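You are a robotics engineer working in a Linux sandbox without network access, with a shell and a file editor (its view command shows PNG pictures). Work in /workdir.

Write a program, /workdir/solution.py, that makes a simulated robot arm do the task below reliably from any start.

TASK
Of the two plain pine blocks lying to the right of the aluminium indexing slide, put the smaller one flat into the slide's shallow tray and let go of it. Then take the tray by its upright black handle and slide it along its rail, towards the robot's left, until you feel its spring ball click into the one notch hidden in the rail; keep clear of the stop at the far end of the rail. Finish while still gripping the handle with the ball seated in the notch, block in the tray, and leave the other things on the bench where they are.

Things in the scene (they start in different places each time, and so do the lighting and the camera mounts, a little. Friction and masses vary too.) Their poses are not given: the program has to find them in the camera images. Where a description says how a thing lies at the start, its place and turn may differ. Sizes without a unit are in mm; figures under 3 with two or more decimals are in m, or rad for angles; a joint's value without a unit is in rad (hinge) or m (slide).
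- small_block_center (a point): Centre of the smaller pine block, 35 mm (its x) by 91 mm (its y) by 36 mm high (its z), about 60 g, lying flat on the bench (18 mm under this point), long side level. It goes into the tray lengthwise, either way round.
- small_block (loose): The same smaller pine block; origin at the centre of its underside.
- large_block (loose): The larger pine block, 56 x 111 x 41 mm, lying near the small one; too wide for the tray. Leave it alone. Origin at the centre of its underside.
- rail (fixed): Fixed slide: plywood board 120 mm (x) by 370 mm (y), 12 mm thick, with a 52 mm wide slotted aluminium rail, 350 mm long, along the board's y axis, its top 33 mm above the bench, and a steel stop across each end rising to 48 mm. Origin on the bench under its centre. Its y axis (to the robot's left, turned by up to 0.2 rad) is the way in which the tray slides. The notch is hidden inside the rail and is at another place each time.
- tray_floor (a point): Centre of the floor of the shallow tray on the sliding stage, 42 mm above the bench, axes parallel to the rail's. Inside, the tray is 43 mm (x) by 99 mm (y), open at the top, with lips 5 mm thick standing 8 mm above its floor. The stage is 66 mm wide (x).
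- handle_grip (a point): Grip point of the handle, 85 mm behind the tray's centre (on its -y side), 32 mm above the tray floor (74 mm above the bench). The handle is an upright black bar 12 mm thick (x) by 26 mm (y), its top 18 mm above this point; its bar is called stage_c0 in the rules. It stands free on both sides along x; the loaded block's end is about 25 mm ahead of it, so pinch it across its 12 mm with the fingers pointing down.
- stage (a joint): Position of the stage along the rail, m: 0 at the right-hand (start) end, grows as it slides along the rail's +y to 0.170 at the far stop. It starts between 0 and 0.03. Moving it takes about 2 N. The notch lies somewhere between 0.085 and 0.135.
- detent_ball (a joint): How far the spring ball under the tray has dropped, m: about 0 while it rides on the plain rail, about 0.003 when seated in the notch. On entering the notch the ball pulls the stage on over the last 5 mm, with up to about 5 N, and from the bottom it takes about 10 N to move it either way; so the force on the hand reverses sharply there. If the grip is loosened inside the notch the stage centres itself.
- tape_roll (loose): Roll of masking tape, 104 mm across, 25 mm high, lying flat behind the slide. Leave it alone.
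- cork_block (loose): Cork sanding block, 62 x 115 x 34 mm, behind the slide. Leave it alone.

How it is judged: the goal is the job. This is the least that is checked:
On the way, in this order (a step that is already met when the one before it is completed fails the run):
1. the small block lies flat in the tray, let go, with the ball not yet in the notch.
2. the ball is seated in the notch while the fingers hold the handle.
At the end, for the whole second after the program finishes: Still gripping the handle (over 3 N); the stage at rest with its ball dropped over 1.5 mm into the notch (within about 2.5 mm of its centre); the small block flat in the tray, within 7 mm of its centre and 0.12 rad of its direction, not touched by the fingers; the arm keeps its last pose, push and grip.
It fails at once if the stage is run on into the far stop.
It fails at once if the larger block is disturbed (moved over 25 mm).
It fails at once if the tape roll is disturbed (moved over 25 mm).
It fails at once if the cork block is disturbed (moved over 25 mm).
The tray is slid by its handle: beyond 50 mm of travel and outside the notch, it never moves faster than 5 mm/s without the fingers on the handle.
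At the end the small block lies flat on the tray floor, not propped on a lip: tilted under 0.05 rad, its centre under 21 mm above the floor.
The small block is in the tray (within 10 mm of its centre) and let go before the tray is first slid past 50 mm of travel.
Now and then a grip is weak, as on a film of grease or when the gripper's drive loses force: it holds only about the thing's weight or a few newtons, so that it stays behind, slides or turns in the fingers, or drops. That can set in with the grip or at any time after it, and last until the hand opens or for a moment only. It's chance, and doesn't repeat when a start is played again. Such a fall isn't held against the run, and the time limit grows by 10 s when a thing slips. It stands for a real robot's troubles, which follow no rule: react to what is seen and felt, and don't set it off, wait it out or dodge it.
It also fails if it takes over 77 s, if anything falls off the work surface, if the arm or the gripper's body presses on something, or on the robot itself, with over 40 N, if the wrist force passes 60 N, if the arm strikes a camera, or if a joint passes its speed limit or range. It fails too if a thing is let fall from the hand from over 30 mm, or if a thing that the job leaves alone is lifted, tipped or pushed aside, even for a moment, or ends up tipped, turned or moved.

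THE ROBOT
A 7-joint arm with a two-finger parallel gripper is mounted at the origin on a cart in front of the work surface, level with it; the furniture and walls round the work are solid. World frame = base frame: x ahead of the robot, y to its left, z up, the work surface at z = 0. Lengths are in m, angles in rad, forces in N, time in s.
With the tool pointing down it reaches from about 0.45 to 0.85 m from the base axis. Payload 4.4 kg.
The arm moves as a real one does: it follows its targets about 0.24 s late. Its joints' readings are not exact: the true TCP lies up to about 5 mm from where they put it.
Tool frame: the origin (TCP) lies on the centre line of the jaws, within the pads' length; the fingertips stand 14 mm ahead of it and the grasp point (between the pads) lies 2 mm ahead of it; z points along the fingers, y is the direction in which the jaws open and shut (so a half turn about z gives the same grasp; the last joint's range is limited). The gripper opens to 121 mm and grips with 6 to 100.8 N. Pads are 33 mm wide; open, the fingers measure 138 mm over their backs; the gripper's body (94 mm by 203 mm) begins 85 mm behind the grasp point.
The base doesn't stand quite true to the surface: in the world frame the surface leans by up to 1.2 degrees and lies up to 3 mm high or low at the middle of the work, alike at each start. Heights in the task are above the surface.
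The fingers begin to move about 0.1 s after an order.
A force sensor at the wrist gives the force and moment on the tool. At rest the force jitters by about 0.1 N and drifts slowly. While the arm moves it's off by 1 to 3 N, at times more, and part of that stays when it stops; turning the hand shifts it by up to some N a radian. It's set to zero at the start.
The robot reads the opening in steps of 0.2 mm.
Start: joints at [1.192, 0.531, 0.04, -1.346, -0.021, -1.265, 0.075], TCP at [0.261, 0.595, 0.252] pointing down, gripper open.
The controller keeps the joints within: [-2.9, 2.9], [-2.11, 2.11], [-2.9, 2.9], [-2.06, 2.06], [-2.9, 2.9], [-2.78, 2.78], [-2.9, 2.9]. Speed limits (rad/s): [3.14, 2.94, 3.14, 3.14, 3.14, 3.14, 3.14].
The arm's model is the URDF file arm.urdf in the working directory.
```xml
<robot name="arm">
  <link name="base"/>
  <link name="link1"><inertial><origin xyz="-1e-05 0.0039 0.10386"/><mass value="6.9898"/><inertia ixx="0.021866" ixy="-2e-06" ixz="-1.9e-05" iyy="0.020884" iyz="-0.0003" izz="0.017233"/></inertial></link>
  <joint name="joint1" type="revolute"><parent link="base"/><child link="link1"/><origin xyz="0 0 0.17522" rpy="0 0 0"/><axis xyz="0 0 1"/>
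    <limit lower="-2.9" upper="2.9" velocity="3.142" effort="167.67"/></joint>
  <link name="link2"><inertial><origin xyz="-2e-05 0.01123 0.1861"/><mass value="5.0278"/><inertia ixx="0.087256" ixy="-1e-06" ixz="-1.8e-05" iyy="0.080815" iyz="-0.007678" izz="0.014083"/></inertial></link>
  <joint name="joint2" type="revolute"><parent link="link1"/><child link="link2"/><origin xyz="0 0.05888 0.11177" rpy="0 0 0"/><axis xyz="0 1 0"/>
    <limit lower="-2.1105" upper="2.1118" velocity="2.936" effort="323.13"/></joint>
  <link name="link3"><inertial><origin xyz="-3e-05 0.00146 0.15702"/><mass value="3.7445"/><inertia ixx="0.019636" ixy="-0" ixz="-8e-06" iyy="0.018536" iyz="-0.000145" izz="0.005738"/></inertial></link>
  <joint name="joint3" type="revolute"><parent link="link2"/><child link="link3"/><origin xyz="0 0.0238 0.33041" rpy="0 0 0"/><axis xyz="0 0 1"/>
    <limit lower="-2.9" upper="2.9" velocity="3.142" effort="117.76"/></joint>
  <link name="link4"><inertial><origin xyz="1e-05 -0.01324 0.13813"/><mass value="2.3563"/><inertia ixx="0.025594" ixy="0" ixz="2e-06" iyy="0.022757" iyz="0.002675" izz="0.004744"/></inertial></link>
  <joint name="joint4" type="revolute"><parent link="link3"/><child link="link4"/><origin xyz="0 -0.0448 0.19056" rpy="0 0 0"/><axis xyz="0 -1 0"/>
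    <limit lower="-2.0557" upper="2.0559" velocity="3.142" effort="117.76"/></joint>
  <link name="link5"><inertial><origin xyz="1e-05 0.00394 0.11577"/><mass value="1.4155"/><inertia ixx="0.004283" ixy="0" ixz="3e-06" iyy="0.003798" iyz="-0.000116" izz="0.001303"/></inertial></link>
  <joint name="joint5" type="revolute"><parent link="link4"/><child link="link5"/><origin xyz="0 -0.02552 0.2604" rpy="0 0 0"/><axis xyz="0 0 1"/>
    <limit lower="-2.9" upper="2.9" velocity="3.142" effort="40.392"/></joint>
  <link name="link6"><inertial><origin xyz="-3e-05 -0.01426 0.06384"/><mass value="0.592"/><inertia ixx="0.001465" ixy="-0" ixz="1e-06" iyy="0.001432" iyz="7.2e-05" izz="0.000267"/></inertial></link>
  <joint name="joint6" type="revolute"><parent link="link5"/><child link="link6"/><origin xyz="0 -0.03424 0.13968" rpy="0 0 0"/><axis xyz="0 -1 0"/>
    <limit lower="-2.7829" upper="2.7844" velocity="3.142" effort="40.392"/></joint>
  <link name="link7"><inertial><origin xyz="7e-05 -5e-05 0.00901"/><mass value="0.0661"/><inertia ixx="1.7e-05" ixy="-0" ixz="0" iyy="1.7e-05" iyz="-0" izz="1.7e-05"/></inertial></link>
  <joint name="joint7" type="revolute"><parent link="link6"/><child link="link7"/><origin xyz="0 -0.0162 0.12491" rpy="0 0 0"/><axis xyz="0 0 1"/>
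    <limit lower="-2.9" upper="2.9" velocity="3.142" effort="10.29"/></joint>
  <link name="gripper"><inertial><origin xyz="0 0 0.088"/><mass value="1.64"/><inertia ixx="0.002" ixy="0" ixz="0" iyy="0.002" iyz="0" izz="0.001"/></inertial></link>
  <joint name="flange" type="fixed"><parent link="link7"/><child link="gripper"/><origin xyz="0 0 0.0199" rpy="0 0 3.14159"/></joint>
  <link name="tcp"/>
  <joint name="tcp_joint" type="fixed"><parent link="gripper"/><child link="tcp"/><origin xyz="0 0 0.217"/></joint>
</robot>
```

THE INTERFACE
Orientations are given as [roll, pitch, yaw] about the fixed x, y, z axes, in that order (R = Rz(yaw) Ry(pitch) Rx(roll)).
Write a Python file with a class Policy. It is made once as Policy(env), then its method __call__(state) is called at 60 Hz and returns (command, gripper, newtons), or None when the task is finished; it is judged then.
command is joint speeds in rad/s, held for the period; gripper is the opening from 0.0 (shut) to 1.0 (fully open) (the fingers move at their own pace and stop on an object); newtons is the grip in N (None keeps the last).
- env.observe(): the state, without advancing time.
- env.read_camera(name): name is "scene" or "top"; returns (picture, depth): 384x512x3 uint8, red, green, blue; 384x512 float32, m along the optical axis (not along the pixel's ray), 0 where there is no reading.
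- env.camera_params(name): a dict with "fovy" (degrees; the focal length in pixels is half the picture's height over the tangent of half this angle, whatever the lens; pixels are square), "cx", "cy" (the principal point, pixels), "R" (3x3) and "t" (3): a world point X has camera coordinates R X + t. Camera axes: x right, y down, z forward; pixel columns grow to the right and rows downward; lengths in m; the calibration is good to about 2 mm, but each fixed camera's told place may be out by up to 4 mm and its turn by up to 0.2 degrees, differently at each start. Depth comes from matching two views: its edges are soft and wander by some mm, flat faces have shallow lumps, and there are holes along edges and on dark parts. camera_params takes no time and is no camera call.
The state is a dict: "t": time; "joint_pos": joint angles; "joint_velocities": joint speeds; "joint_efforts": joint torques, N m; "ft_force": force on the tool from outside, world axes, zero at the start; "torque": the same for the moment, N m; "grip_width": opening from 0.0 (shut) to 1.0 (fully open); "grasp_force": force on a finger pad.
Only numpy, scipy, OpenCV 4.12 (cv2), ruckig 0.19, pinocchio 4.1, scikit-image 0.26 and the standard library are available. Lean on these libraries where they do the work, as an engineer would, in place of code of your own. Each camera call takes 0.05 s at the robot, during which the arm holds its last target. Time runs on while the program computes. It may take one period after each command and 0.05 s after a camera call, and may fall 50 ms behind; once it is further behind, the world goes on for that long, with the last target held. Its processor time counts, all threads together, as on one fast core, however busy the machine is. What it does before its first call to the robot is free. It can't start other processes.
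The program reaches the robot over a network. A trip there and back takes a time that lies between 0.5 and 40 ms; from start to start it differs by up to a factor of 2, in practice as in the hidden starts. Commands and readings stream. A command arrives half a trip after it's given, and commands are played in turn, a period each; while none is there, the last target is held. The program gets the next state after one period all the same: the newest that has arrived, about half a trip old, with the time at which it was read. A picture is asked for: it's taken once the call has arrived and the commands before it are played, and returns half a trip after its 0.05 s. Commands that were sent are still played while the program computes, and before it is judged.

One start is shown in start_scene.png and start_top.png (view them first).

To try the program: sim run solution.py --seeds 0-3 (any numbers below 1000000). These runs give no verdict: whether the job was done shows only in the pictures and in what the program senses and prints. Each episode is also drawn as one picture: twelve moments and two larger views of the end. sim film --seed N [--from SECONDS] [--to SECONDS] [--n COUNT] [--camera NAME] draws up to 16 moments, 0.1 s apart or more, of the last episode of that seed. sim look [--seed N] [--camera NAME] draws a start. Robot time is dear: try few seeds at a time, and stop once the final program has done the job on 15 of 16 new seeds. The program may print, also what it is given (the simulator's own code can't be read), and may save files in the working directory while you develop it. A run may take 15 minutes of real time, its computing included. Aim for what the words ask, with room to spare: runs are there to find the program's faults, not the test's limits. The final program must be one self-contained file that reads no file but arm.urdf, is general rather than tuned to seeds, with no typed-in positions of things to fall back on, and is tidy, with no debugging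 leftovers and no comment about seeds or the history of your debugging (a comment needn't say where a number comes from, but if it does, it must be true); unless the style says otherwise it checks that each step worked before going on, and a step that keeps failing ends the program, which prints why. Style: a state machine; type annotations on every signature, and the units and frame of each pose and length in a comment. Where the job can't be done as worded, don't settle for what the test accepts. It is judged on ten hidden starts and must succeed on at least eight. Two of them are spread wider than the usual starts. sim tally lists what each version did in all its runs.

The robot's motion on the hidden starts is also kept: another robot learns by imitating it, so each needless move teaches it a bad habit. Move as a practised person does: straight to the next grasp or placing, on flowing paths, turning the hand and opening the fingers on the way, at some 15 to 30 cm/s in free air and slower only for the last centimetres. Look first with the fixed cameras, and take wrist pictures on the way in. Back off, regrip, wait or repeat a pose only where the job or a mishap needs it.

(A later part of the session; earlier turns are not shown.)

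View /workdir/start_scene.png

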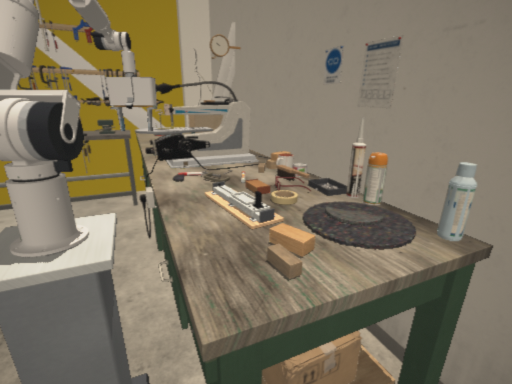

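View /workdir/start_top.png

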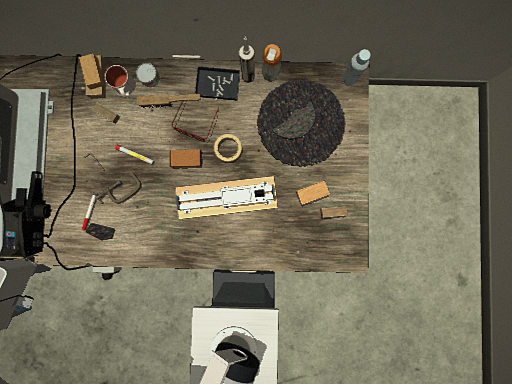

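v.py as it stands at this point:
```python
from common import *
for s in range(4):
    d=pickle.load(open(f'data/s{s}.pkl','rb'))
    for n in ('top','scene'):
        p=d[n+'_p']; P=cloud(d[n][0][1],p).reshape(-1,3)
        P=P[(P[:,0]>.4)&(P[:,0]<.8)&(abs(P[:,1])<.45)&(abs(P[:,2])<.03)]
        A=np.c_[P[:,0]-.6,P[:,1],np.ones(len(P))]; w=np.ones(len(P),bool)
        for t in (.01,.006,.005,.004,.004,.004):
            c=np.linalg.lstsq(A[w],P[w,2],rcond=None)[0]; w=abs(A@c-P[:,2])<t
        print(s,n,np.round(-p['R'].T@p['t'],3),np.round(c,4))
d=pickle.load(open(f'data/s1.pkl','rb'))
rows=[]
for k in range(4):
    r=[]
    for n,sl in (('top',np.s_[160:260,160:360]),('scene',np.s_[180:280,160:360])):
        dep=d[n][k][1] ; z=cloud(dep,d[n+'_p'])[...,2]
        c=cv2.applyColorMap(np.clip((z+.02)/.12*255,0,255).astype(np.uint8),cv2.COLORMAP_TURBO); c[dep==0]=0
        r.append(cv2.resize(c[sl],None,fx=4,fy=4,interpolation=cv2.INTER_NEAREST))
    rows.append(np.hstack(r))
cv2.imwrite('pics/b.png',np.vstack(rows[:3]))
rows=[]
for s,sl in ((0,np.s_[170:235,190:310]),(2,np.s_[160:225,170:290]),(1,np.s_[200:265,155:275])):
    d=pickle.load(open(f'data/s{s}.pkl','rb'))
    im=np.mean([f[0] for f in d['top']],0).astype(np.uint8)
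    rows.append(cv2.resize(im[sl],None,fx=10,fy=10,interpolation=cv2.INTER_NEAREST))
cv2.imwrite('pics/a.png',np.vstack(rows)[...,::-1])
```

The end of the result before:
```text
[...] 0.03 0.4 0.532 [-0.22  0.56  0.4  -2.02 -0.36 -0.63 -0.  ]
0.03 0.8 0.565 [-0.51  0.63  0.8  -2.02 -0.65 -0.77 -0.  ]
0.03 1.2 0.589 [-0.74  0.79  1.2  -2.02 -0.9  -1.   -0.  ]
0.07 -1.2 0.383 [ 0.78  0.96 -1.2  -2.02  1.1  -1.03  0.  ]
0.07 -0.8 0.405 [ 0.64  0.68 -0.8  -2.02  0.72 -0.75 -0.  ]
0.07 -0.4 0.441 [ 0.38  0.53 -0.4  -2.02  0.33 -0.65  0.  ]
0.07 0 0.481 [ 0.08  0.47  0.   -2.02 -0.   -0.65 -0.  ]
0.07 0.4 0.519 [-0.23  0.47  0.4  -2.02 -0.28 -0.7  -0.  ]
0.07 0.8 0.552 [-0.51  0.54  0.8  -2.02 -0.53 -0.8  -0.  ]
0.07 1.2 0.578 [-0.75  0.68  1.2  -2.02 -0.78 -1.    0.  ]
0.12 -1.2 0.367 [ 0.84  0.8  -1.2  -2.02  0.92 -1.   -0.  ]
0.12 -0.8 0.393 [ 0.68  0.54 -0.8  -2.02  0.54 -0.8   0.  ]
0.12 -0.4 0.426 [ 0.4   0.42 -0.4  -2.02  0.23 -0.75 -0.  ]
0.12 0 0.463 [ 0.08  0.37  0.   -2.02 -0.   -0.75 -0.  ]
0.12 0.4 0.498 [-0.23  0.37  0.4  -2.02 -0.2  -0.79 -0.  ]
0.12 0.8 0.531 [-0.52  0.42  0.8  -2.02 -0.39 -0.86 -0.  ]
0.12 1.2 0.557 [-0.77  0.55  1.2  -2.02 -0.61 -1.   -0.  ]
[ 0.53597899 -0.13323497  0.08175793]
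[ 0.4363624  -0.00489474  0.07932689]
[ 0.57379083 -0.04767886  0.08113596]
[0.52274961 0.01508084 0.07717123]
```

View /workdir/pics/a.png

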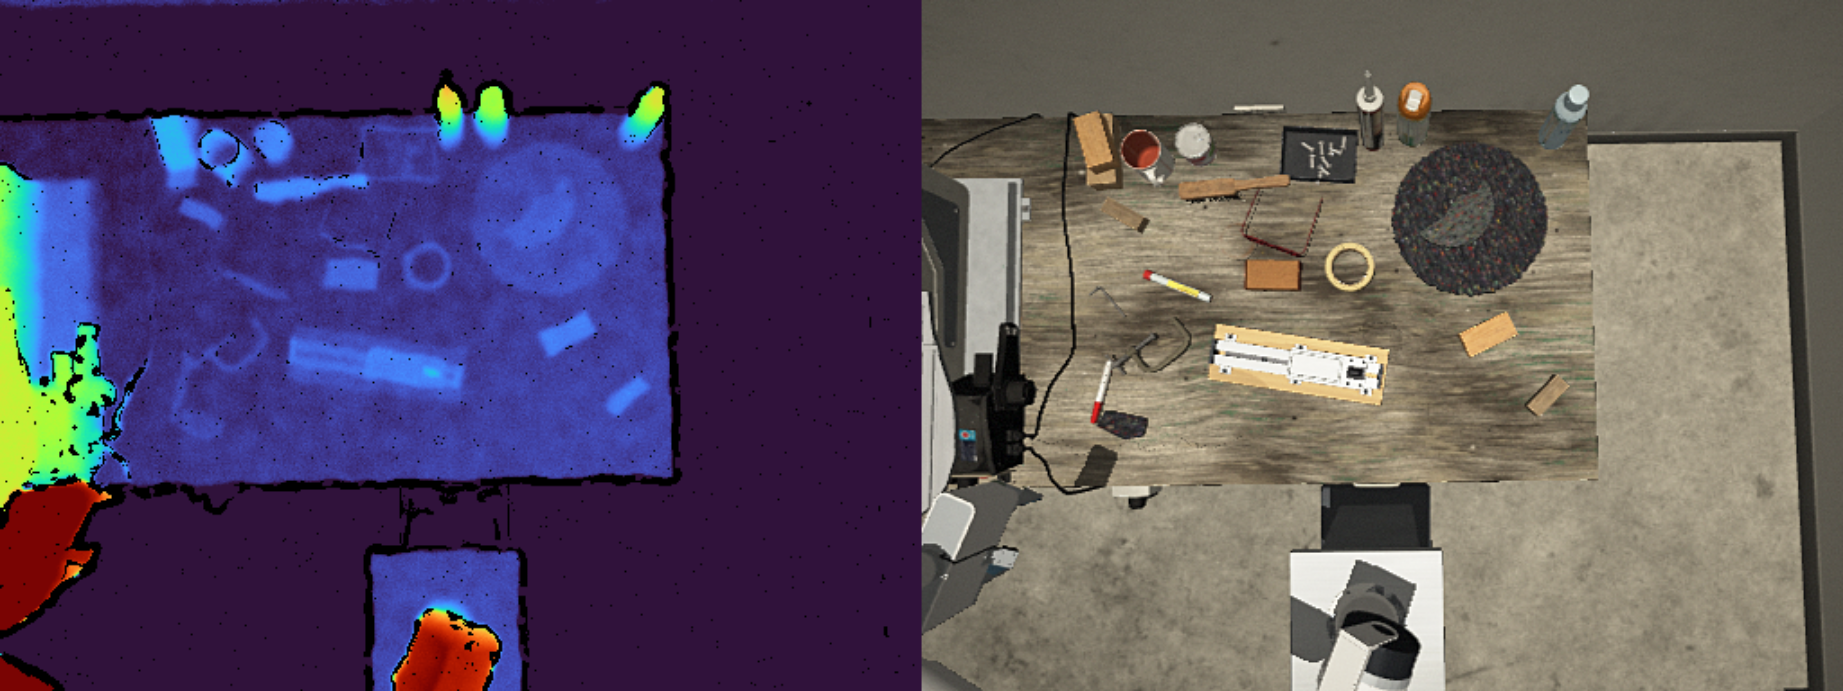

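```bash
cd /workdir; cat > per.py <<'E'
import cv2, numpy as np
from scipy import ndimage
from scipy.optimize import least_squares
def rz(a):
    c,s=np.cos(a),np.sin(a); return np.array([[c,-s,0],[s,c,0],[0,0,1.]])
class View:
    def __init__(s,p,frames):
        s.R,s.t=p['R'],p['t']; s.f=192/np.tan(np.radians(p['fovy'])/2); s.c=np.array([p['cx'],p['cy']])
        s.eye=-s.R.T@s.t
        s.im=np.mean([f[0] for f in frames],0,dtype=np.float32)
        d=np.array([f[1] for f in frames]); n=(d>0).sum(0); s.d=np.where(n>0,d.sum(0)/np.maximum(n,1),np.nan)
        v,u=np.mgrid[:384,:512]
        s.P=(np.stack([(u-s.c[0])/s.f*s.d,(v-s.c[1])/s.f*s.d,s.d],-1)-s.t)@s.R
    def proj(s,X):
        c=X@s.R.T+s.t; return c[...,:2]/c[...,2:]*s.f+s.c
    def sample(s,uv,im=None):
        im=s.im if im is None else im
        sh=uv.shape[:-1]; uv=uv.reshape(-1,2)
        return np.stack([ndimage.map_coordinates(im[...,k],[uv[:,1],uv[:,0]],order=1) for k in range(im.shape[2])],-1).reshape(*sh,-1)
    def plane(s):
        P=s.P[::2,::2].reshape(-1,3)
        P=P[(P[:,0]>.35)&(P[:,0]<.75)&(abs(P[:,1])<.45)&(abs(P[:,2])<.03)]
        A=np.c_[P[:,:2],np.ones(len(P))]; w=np.ones(len(P),bool)
        for t in (.01,.006,.005,.004,.004,.004):
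            c=np.linalg.lstsq(A[w],P[w,2],rcond=None)[0]; w=abs(A@c-P[:,2])<t
        n=np.array([-c[0],-c[1],1]); n/=np.linalg.norm(n); x=np.cross([0,1,0],n); x/=np.linalg.norm(x)
        s.B=np.c_[x,np.cross(n,x),n]; s.o=np.array([0,0,c[2]])
        s.t=s.t+s.R@s.o; s.R=s.R@s.B; s.P=(s.P-s.o)@s.B; s.eye=-s.R.T@s.t
def blobs(v):
    P=v.P; m=(P[...,2]>.021)&(P[...,2]<.12)&(P[...,0]>.25)&(P[...,0]<.85)&(abs(P[...,1])<.6)
    lab,n=ndimage.label(m); out=[]
    for i,sl in enumerate(ndimage.find_objects(lab)):
        X=P[sl][lab[sl]==i+1]
        if len(X)<60: continue
        c=X.mean(0); w,V=np.linalg.eigh(np.cov(X[:,:2].T)); a=V[:,1]*np.sign(V[1,1]); yaw=np.arctan2(-a[0],a[1])
        L=(X-c)@rz(yaw); lo,hi=np.percentile(L[:,:2],[1,99],axis=0)
        mid=c+rz(yaw)@np.r_[(lo+hi)/2,0]
        out.append(dict(c=c,mid=mid,yaw=yaw,size=np.sqrt(12*w),ext=hi-lo,h=np.percentile(X[:,2],60)))
    return out
E
cat > v.py <<'E'
from per import *
import pickle
np.set_printoptions(precision=4,suppress=True,linewidth=150)
for s in range(4):
    d=pickle.load(open(f'data/s{s}.pkl','rb'))
    v=View(d['top_p'],d['top'][:2]); v.plane()
    print(s)
    for b in blobs(v): print(b)
E
python3 v.py
```

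```text
0
{'c': array([ 0.8134, -0.1554,  0.0235]), 'mid': array([ 0.8149, -0.1561,  0.0235]), 'yaw': np.float64(-0.43556728381490567), 'size': array([0.0291, 0.0462]), 'ext': array([0.0324, 0.0483]), 'h': np.float64(0.0234635534473677)}
{'c': array([0.6966, 0.2291, 0.0278]), 'mid': array([0.6972, 0.2303, 0.0278]), 'yaw': np.float64(0.33287612565596325), 'size': array([0.0556, 0.1099]), 'ext': array([0.0557, 0.108 ]), 'h': np.float64(0.02870396839185781)}
{'c': array([ 0.5961, -0.309 ,  0.0312]), 'mid': array([ 0.594 , -0.311 ,  0.0312]), 'yaw': np.float64(1.5152977528512188), 'size': array([0.035 , 0.0854]), 'ext': array([0.0371, 0.0879]), 'h': np.float64(0.033288201630847)}
{'c': array([ 0.5609, -0.0171,  0.0354]), 'mid': array([ 0.5646, -0.0091,  0.0354]), 'yaw': np.float64(-0.209445053524985), 'size': array([0.0638, 0.3497]), 'ext': array([0.0679, 0.3548]), 'h': np.float64(0.03767221980801668)}
{'c': array([ 0.4415, -0.3195,  0.0384]), 'mid': array([ 0.4415, -0.3219,  0.0384]), 'yaw': np.float64(-0.41735638319989016), 'size': array([0.0551, 0.1105]), 'ext': array([0.0553, 0.1102]), 'h': np.float64(0.04088329574190753)}
1
{'c': array([0.6883, 0.223 , 0.0282]), 'mid': array([0.6902, 0.2227, 0.0282]), 'yaw': np.float64(1.1100310149724808), 'size': array([0.0594, 0.1048]), 'ext': array([0.0605, 0.1048]), 'h': np.float64(0.029014006499039475)}
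{'c': array([ 0.6066, -0.2816,  0.036 ]), 'mid': array([ 0.6085, -0.2833,  0.036 ]), 'yaw': np.float64(0.1732401992964957), 'size': array([0.0554, 0.1096]), 'ext': array([0.0581, 0.1096]), 'h': np.float64(0.03855258550682939)}
{'c': array([ 0.5174, -0.324 ,  0.0328]), 'mid': array([ 0.5176, -0.3248,  0.0328]), 'yaw': np.float64(-0.37809807403713624), 'size': array([0.0355, 0.0906]), 'ext': array([0.037 , 0.0895]), 'h': np.float64(0.03514521236138812)}
{'c': array([0.4155, 0.1055, 0.036 ]), 'mid': array([0.4134, 0.1137, 0.036 ]), 'yaw': np.float64(0.17787363573267956), 'size': array([0.0683, 0.3613]), 'ext': array([0.0712, 0.356 ]), 'h': np.float64(0.03920893650935839)}
2
{'c': array([ 0.8202, -0.232 ,  0.0233]), 'mid': array([ 0.8202, -0.2293,  0.0233]), 'yaw': np.float64(0.8385967872516512), 'size': array([0.0332, 0.0716]), 'ext': array([0.04  , 0.0726]), 'h': np.float64(0.02352638388603223)}
{'c': array([0.7942, 0.3273, 0.0284]), 'mid': array([0.7953, 0.3284, 0.0284]), 'yaw': np.float64(0.039576617778105574), 'size': array([0.0572, 0.1091]), 'ext': array([0.0561, 0.1065]), 'h': np.float64(0.02950179025664059)}
{'c': array([0.5898, 0.0583, 0.0352]), 'mid': array([0.5926, 0.0697, 0.0352]), 'yaw': np.float64(-0.15537190983856314), 'size': array([0.0654, 0.3463]), 'ext': array([0.0701, 0.3491]), 'h': np.float64(0.037458043020010726)}
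{'c': array([ 0.5422, -0.2002,  0.0322]), 'mid': array([ 0.5426, -0.2012,  0.0322]), 'yaw': np.float64(0.8412393594257745), 'size': array([0.0336, 0.088 ]), 'ext': array([0.0343, 0.088 ]), 'h': np.float64(0.034424914041501595)}
{'c': array([ 0.4452, -0.3042,  0.0372]), 'mid': array([ 0.4454, -0.3062,  0.0372]), 'yaw': np.float64(0.3369720697210161), 'size': array([0.0543, 0.111 ]), 'ext': array([0.0541, 0.1113]), 'h': np.float64(0.04020452180278804)}
3
{'c': array([ 0.8211, -0.2082,  0.0237]), 'mid': array([ 0.8232, -0.2116,  0.0237]), 'yaw': np.float64(0.2716734343363541), 'size': array([0.0495, 0.1122]), 'ext': array([0.0556, 0.1207]), 'h': np.float64(0.02384013513349586)}
{'c': array([0.7316, 0.1843, 0.0286]), 'mid': array([0.7333, 0.1856, 0.0286]), 'yaw': np.float64(-0.06249937031161055), 'size': array([0.0573, 0.1027]), 'ext': array([0.0586, 0.1023]), 'h': np.float64(0.029607632601184136)}
{'c': array([ 0.5992, -0.2644,  0.0354]), 'mid': array([ 0.6009, -0.2667,  0.0354]), 'yaw': np.float64(0.45113062460356496), 'size': array([0.0515, 0.1084]), 'ext': array([0.0522, 0.1063]), 'h': np.float64(0.03774774960925983)}
{'c': array([0.5404, 0.1268, 0.0359]), 'mid': array([0.5427, 0.1343, 0.0359]), 'yaw': np.float64(-0.16150006886232074), 'size': array([0.0659, 0.3606]), 'ext': array([0.0706, 0.356 ]), 'h': np.float64(0.03899474489887518)}
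{'c': array([ 0.4695, -0.3857,  0.031 ]), 'mid': array([ 0.4702, -0.3878,  0.031 ]), 'yaw': np.float64(0.6755430702404915), 'size': array([0.0314, 0.0888]), 'ext': array([0.0318, 0.0891]), 'h': np.float64(0.03273633540186983)}
```

```bash
cd /workdir; cat >> per.py <<'E'
import itertools
from scipy.optimize import minimize
def box_edges(size,eye_local,top_only=False):
    h=np.array(size)/2; c=np.array([0,0,h[2]]); e=eye_local-c; out=[]
    for ax in range(3):
        i,j=[k for k in range(3) if k!=ax]
        for si,sj in itertools.product((-1,1),repeat=2):
            if e[i]*si>h[i] or e[j]*sj>h[j]:
                a=np.zeros(3); a[i]=si*h[i]; a[j]=sj*h[j]; b=a.copy(); a[ax]=-h[ax]; b[ax]=h[ax]
                if top_only and not (a[2]>0): continue
                out.append((a+c,b+c))
    return np.array(out)
def place(E,pose): return E@rz(pose[3]).T+pose[:3]
def fit_edges(v,E,pose,span=.005,n=14,free=(0,1,3),rounds=2):
    pose=np.array(pose,float); L=np.abs(E[...,:2]).max()
    s=np.linspace(.1,.9,n)[None,:,None]
    X=E[:,:1]*(1-s)+E[:,1:]*s
    k=np.arange(-5,5.01,.25)
    for r in range(rounds):
        uv=v.proj(place(X,pose)); d=uv[:,-1]-uv[:,0]; ln=np.linalg.norm(d,axis=1); nrm=np.c_[-d[:,1],d[:,0]]/ln[:,None]
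        prof=v.sample(uv[:,:,None]+k[None,None,:,None]*nrm[:,None,None])
        prof=np.sqrt(prof+4)
        m=n//2
        prof=prof.reshape(len(E)*2,m,len(k),-1).mean(1)
        g=np.linalg.norm(ndimage.gaussian_filter1d(prof,1.6,axis=1,order=1),axis=-1)
        g=np.sqrt(g+.02)*np.repeat(ln,2)[:,None]
        J=[]
        for f in free:
            p=pose.copy(); p[f]+=1e-4/(L if f==3 else 1)
            J.append((((v.proj(place(X,p))-uv)*nrm[:,None]).sum(-1)/1e-4).reshape(-1,m).mean(1))
        J=np.array(J); best=np.zeros(len(free))
        for sp in (span,span/5,span/25):
            G=best+np.array(list(itertools.product(np.linspace(-sp,sp,11),repeat=len(free))))
            off=G@J; sc=sum(np.interp(off[:,i],k,g[i]) for i in range(len(g))); best=G[sc.argmax()]
        for f,b in zip(free,best): pose[f]+=b/(L if f==3 else 1)
        span=.002
    return pose
def split(E,n):
    s=np.linspace(0,1,n+1); return np.array([(a+(b-a)*s[i],a+(b-a)*s[i+1]) for a,b in E for i in range(n)])
def board_edges():
    x,y,z=.06,.185,.012; E=[]
    for sx in (-1,1):
        for a,b in ((-y,-y/3),(-y/3,y/3),(y/3,y)): E.append(((sx*x,a,z),(sx*x,b,z)))
        for sy in (-1,1): E.append(((sx*.03,sy*y,z),(sx*x,sy*y,z)))
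    return np.array(E)
def draw(v,Es,c,half=(45,30),k=8):
    u=np.round(v.proj(np.array(c))).astype(int); x0,y0=u-half
    im=cv2.resize(np.clip(v.im,0,255).astype(np.uint8)[y0:y0+2*half[1],x0:x0+2*half[0]],None,fx=k,fy=k,interpolation=cv2.INTER_CUBIC)
    for E in Es:
        for e in v.proj(E):
            p=((e-(x0,y0)+.5)*k-.5).round().astype(int); cv2.line(im,tuple(map(int,p[0])),tuple(map(int,p[1])),(0,0,255),1,cv2.LINE_AA)
    return im[...,::-1]
SM=(.035,.091,.036); LG=(.056,.111,.041)
def fit_box(v,size,pose,top_only=False,**k):
    E=box_edges(size,(v.eye-pose[:3])@rz(pose[3]),top_only); p=fit_edges(v,E,pose,**k); return p,place(E,p)
def find(v):
    B=blobs(v)
    r=min(B,key=lambda b:np.abs(b['ext']-(.069,.355)).sum())
    B=[b for b in B if b['c'][1]<r['c'][1]]
    sm=min(B,key=lambda b:np.abs(np.r_[b['size'],b['h']]-SM).sum()); lg=min(B,key=lambda b:np.abs(np.r_[b['size'],b['h']]-LG).sum())
    return np.r_[r['mid'][:2],0,r['yaw']],np.r_[sm['mid'][:2],0,sm['yaw']],np.r_[lg['mid'][:2],0,lg['yaw']]
E
cat > v.py <<'E'
from per import *
import pickle,time
np.set_printoptions(precision=4,suppress=True,linewidth=150)
rows=[]
for s in range(4):
    d=pickle.load(open(f'data/s{s}.pkl','rb'))
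    v=View(d['top_p'],d['top'][:2]); v.plane()
    w=View(d['scene_p'],d['scene'][:2]); w.plane()
    r0,s0,l0=find(v); t=time.time()
    r=fit_edges(v,board_edges(),r0,span=.008); sm,Es=fit_box(v,SM,s0); lg,El=fit_box(v,LG,l0)
    r2=fit_edges(w,board_edges(),r,span=.01); sm2,Es2=fit_box(w,SM,sm,span=.01); lg2,El2=fit_box(w,LG,lg,span=.01)
    print(s,time.time()-t,r,sm,'\n depth',r0-r,s0-sm,l0-lg,'\n scene',r2-r,sm2-sm,lg2-lg)
    rows.append(np.hstack([draw(v,[Es,El],sm[:3],(25,25)),draw(w,[Es2,El2],sm[:3],(35,25)),draw(w,[place(board_edges(),r2)],r[:3],(50,25))]))
cv2.imwrite('pics/a.png',np.vstack(rows))
E
python3 v.py
```

View /workdir/pics/a.png

```text
0 0.04319286346435547 [ 0.5632 -0.0086  0.     -0.1942] [ 0.597  -0.3098  0.      1.5382] 
 depth [ 0.0014 -0.0004  0.     -0.0152] [-0.003  -0.0012  0.     -0.0229] [-0.0002 -0.001   0.     -0.0072] 
 scene [-0.003  -0.0029  0.     -0.0048] [-0.0068 -0.0074  0.     -0.0035] [-0.0034 -0.0029  0.      0.0144]
1 0.04415488243103027 [0.4139 0.1156 0.     0.1779] [ 0.5173 -0.3257  0.     -0.3781] 
 depth [-0.0006 -0.0019  0.      0.    ] [0.0004 0.0009 0.     0.    ] [-0.0008  0.0015  0.      0.0584] 
 scene [ 0.0006 -0.0093  0.      0.0104] [ 0.0024 -0.0064  0.      0.    ] [ 0.0013 -0.0066  0.     -0.0187]
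2 0.044133901596069336 [ 0.5907  0.0685  0.     -0.163 ] [ 0.5466 -0.2055  0.      0.8659] 
 depth [0.0019 0.0012 0.     0.0076] [-0.004   0.0042  0.     -0.0246] [ 0.0012 -0.0018  0.      0.0202] 
 scene [-0.0064 -0.0008  0.     -0.0009] [-0.0081  0.003   0.      0.0088] [-0.0045 -0.0001  0.      0.0216]
3 0.042901039123535156 [ 0.5418  0.1347  0.     -0.1615] [ 0.4697 -0.3844  0.      0.7693] 
 depth [ 0.0009 -0.0003  0.      0.    ] [ 0.0004 -0.0034  0.     -0.0937] [ 0.0021 -0.0027  0.      0.0288] 
 scene [-0.0021  0.0003  0.      0.0004] [-0.0014  0.0026  0.      0.0404] [-0.002   0.0024  0.      0.0245]
```

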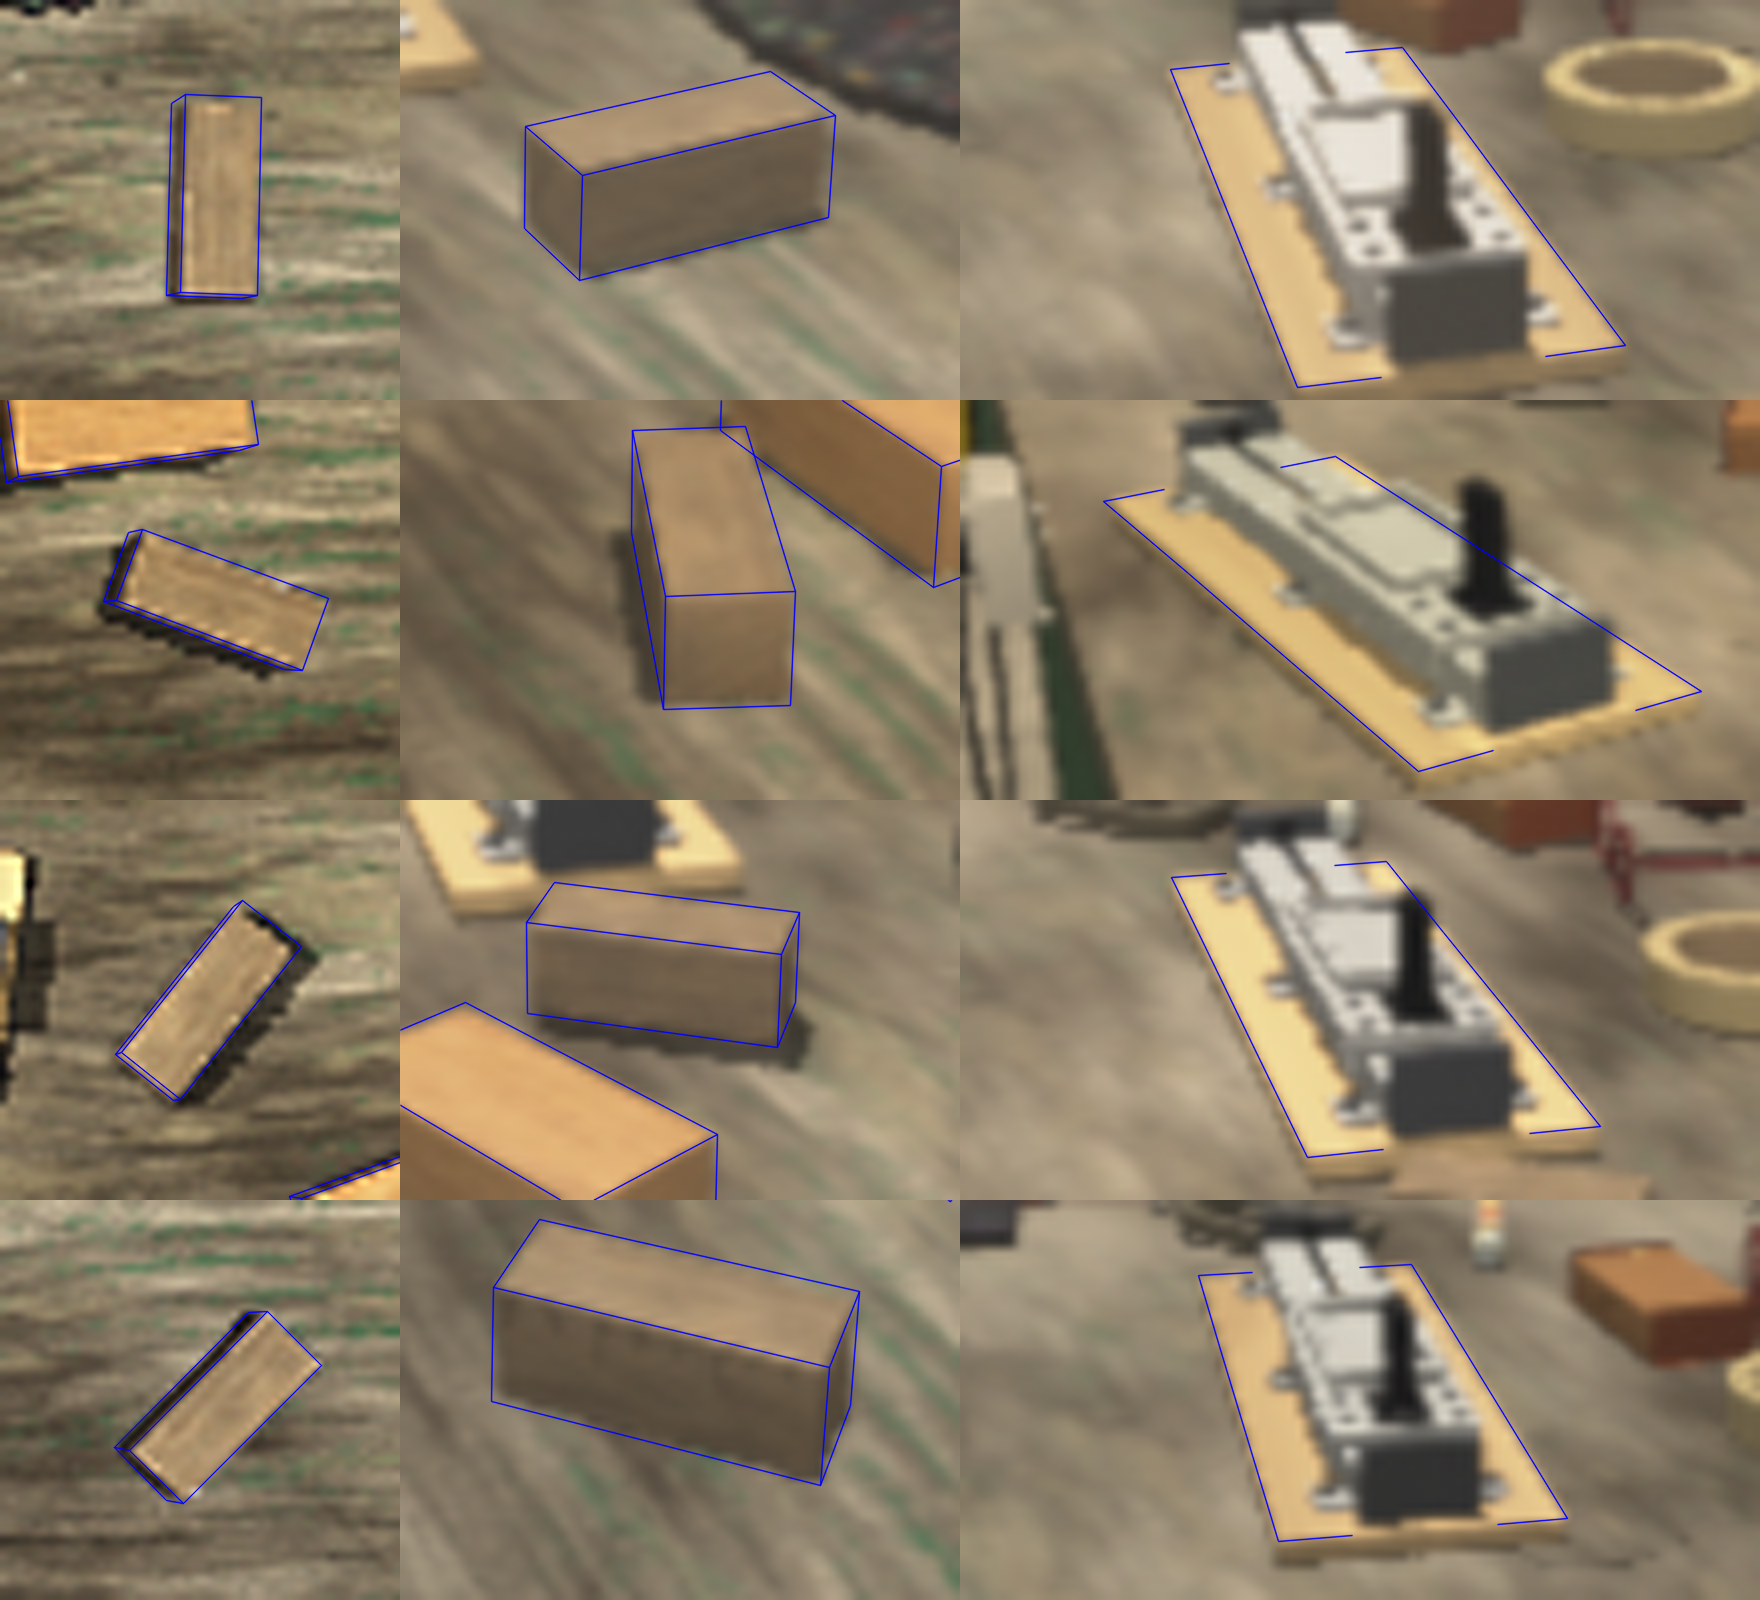

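```bash
cd /workdir; cat per.py > exp1.py; cat >> exp1.py <<'E'
import pinocchio as pin, ruckig, pickle, time
DT=1/60
class Stroke:
    def __init__(s,delta,speed,acc=.8,jerk=5.):
        s.delta=np.array(delta,float); s.L=max(np.linalg.norm(s.delta[:3]),abs(s.delta[3])*.25,abs(s.delta[4])*.4,1e-6)
        i=ruckig.InputParameter(1); i.current_position=[0]; i.target_position=[s.L]; i.max_velocity=[speed]; i.max_acceleration=[acc]; i.max_jerk=[jerk]
        s.tr=ruckig.Trajectory(1); ruckig.Ruckig(1).calculate(i,s.tr); s.t=0; s.u=0
    def step(s):
        s.t+=DT; u=s.tr.at_time(min(s.t,s.tr.duration))[0][0]/s.L; d=u-s.u; s.u=u; return d*s.delta
    @property
    def left(s): return s.tr.duration-s.t
class Policy:
    def __init__(s,env):
        s.env=env; s.m=pin.buildModelFromUrdf('arm.urdf'); s.D=s.m.createData(); s.f=s.m.getFrameId('tcp')
        s.st=env.observe(); s.q=s.st['joint_pos'].copy(); s.log=[]; s.pics=[]; s.tag=''
        s.P={n:env.camera_params(n) for n in ('top','scene')}
        s.shot('start')
        v=View(s.P['top'],[s.pics[0]['top']]); v.plane(); s.v=v
        s.base=pin.SE3(v.B,v.o).inverse()
        r0,s0,_=find(v); s.r=fit_edges(v,board_edges(),r0,span=.008); s.b=s0
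        ys=np.arange(-.16,-.03,.0005); X=np.stack(np.broadcast_arrays(np.linspace(-.008,.008,5)[:,None],ys[None],.055),-1)
        g=v.sample(place(X,s.r)).mean((0,2)); s.hy=ys[ndimage.uniform_filter1d(g,68).argmin()]; print(s.r,s.b,s.hy)
        s.x=s.pose(s.q); s.strokes=[]; s.vel=np.zeros(5); s.g=1.; s.N=30; s.gen=s.run()
    def shot(s,tag):
        s.pics.append(dict(tag=tag,st=s.st,top=s.env.read_camera('top'),scene=s.env.read_camera('scene')))
    def fk(s,q):
        pin.framesForwardKinematics(s.m,s.D,q); return s.D.oMf[s.f]
    def pose(s,q):
        T=s.base*s.fk(q); return np.r_[T.translation,np.arctan2(T.rotation[1,0],T.rotation[0,0]),q[2]]
    def ik(s,x,q):
        G=s.base.inverse()*pin.SE3(rz(x[3])@np.diag([1.,-1,-1]),x[:3]); q=q.copy()
        for _ in range(2):
            T=s.fk(q); e=np.r_[G.translation-T.translation,pin.log3(G.rotation@T.rotation.T),x[4]-q[2]]
            J=np.vstack([pin.computeFrameJacobian(s.m,s.D,q,s.f,pin.LOCAL_WORLD_ALIGNED),np.eye(7)[2]]); q+=np.linalg.solve(J,e)
        return q
    def go(s,goal,speed=.25,wait=.5):
        k=Stroke(np.array(goal)-s.x,speed); s.strokes.append(k)
        while k.left>0: yield
        yield from s.wait(wait)
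    def wait(s,t):
        for _ in range(int(t*60)): yield
    def run(s):
        b=s.b; r=s.r; sw=-.6
        yg=b[3]+np.pi/2 ; yp=r[3]+np.pi/2
        if abs(yg-yp)>np.pi/2: yg-=np.pi*np.sign(yg-yp)
        s.g=.55
        yield from s.go([.5,.25,.2,yp,sw]); s.shot('mid')
        yield from s.go([b[0],b[1],.1,yg,sw]); s.shot('hover')
        yield from s.go([b[0],b[1],.028,yg,sw],.1); s.shot('down')
        s.tag='close'; s.g=0; yield from s.wait(1); s.shot('closed')
        s.tag='carry'
        yield from s.go([b[0],b[1],.14,yg,sw]); s.shot('lifted')
        t=place(np.array([0,s.hy+.085,0]),r); h=place(np.array([0,s.hy,0]),r)
        yield from s.go([t[0],t[1],.14,yp,sw]); s.shot('over')
        yield from s.go([t[0],t[1],.095,yp,sw],.1); s.shot('low')
        s.tag='lower'; f0=s.st['ft_force'].copy(); s.vel[2]=-.012
        while s.st['ft_force'][2]-f0[2]<3 and s.x[2]>.055: yield
        s.vel[:]=0; print('touch',s.pose(s.st['joint_pos']),s.x); yield from s.wait(.7); print(s.st['ft_force']-f0,s.st['torque']); s.shot('touch')
        s.tag='open'; s.g=.45; yield from s.wait(.6)
        yield from s.go([t[0],t[1],.125,yp,sw],wait=0)
        yield from s.go([h[0],h[1],.125,yp,sw],wait=0)
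        yield from s.go([h[0],h[1],.076,yp,sw],.1); s.shot('handle')
        s.tag='grip'; s.g=0; s.N=15; f0=s.st['ft_force'].copy(); R=rz(r[3])
        def adm(vy):
            F=(s.st['ft_force']-f0)@R; s.vel[:3]=R@np.array([np.clip(F[0]*.0005,-.01,.01),vy,np.clip(F[2]*.0003,-.01,.01)])
        for i in range(120):
            adm(0)
            if i==80: s.N=40
            yield
        s.shot('gripped'); s.tag='slide'; st0=s.hy+.12; y0=s.x[:3]@R[:,1]; seen=None
        while s.x[:3]@R[:,1]-y0<.135:
            d=s.x[:3]@R[:,1]-y0
            if ((s.st['ft_force']-f0)@R)[1]<-8 and seen is None and d>.04: seen=d
            if seen and d>seen+.008: break
            adm(.04 if d<.05 else .015); yield
        s.vel[:]=0; yield from s.wait(.5); s.shot('end')
    def __call__(s,st):
        s.st=st
        try: next(s.gen)
        except StopIteration:
            pickle.dump(dict(log=s.log,pics=s.pics,P=s.P,r=s.r,b=s.b,hy=s.hy,B=s.v.B,o=s.v.o),open('data/e_%d.pkl'%(s.r[0]*1e4),'wb')); return None
        s.x=s.x+s.vel*DT+sum(k.step() for k in s.strokes); s.strokes=[k for k in s.strokes if k.left>0]
        v=np.clip((s.ik(s.x,s.q)-s.q)/DT,-1.5,1.5); s.q=s.q+v*DT
        s.log.append(dict(st,x=s.x.copy(),xm=s.pose(st['joint_pos']),qc=s.q.copy(),tag=s.tag))
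        return v,s.g,s.N
E
sim run exp1.py --seeds 0-0; ls data pics
```

```text
seed 0: stopped at 0.14 s: the program stopped with an error, or used up its computing time (0.14 s)
  peaks (forces smoothed over 0.04 s; joint_speed as a share of its limit): {'wrist_N': 0.02, 'joint_speed': 0.0}
  printed:
    Traceback (most recent call last):
      File "/workdir/exp1.py", line 122, in __init__
        g=v.sample(place(X,s.r)).mean((0,2)); s.hy=ys[ndimage.uniform_filter1d(g,68).argmin()]; print(s.r,s.b,s.hy)
          ~~~~~~~~^^^^^^^^^^^^^^
      File "/workdir/exp1.py", line 19, in sample
        return np.stack([ndimage.map_coordinates(im[...,k],[uv[:,1],uv[:,0]],order=1) for k in range(im.shape[2])],-1).reshape(*sh,-1)
               ~~~~~~~~~~~~~~~~~~~~~~~~~~~~~~~~~~~~~~~~~~~~~~~~~~~~~~~~~~~~~~~~~~~~~~~~~~~~~~~~~~~~~~~~~~~~~~~~~~~~~~~~~~~~~~~^^^^^^^^
    ValueError: cannot reshape array of size 5850 into shape (5,260,newaxis)
1 run
data:
s0.pkl
s1.pkl
s2.pkl
s3.pkl

pics:
a.png
b.png
```

```bash
cd /workdir; sed -i 's/v.sample(place(X,s.r))/v.sample(v.proj(place(X,s.r)))/' exp1.py; sim run exp1.py --seeds 0-0; ls data pics
```

```text
seed 0: ran (33.25 s)
  peaks (forces smoothed over 0.04 s; joint_speed as a share of its limit): {'wrist_N': 56.69, 'joint_speed': 0.25}
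  printed:
    [ 0.56304283 -0.00854005  0.         -0.19390434] [ 0.59426538 -0.30876721  0.          1.47529019] -0.13299999999999998
    touch [ 0.55394404 -0.0556804   0.05830632  1.37693437 -0.60007766] [ 0.55379363 -0.0556405   0.055       1.37689198 -0.6       ]
    [0.14263934 0.20001648 0.13303372] [0.01402326 0.00102827 0.00519654]
seed 0 drawn, picture: /workdir/pics/film_6_0.png
1 run
data:
e_5630.pkl
s0.pkl
s1.pkl
s2.pkl
s3.pkl

pics:
a.png
b.png
film_6_0.png
```

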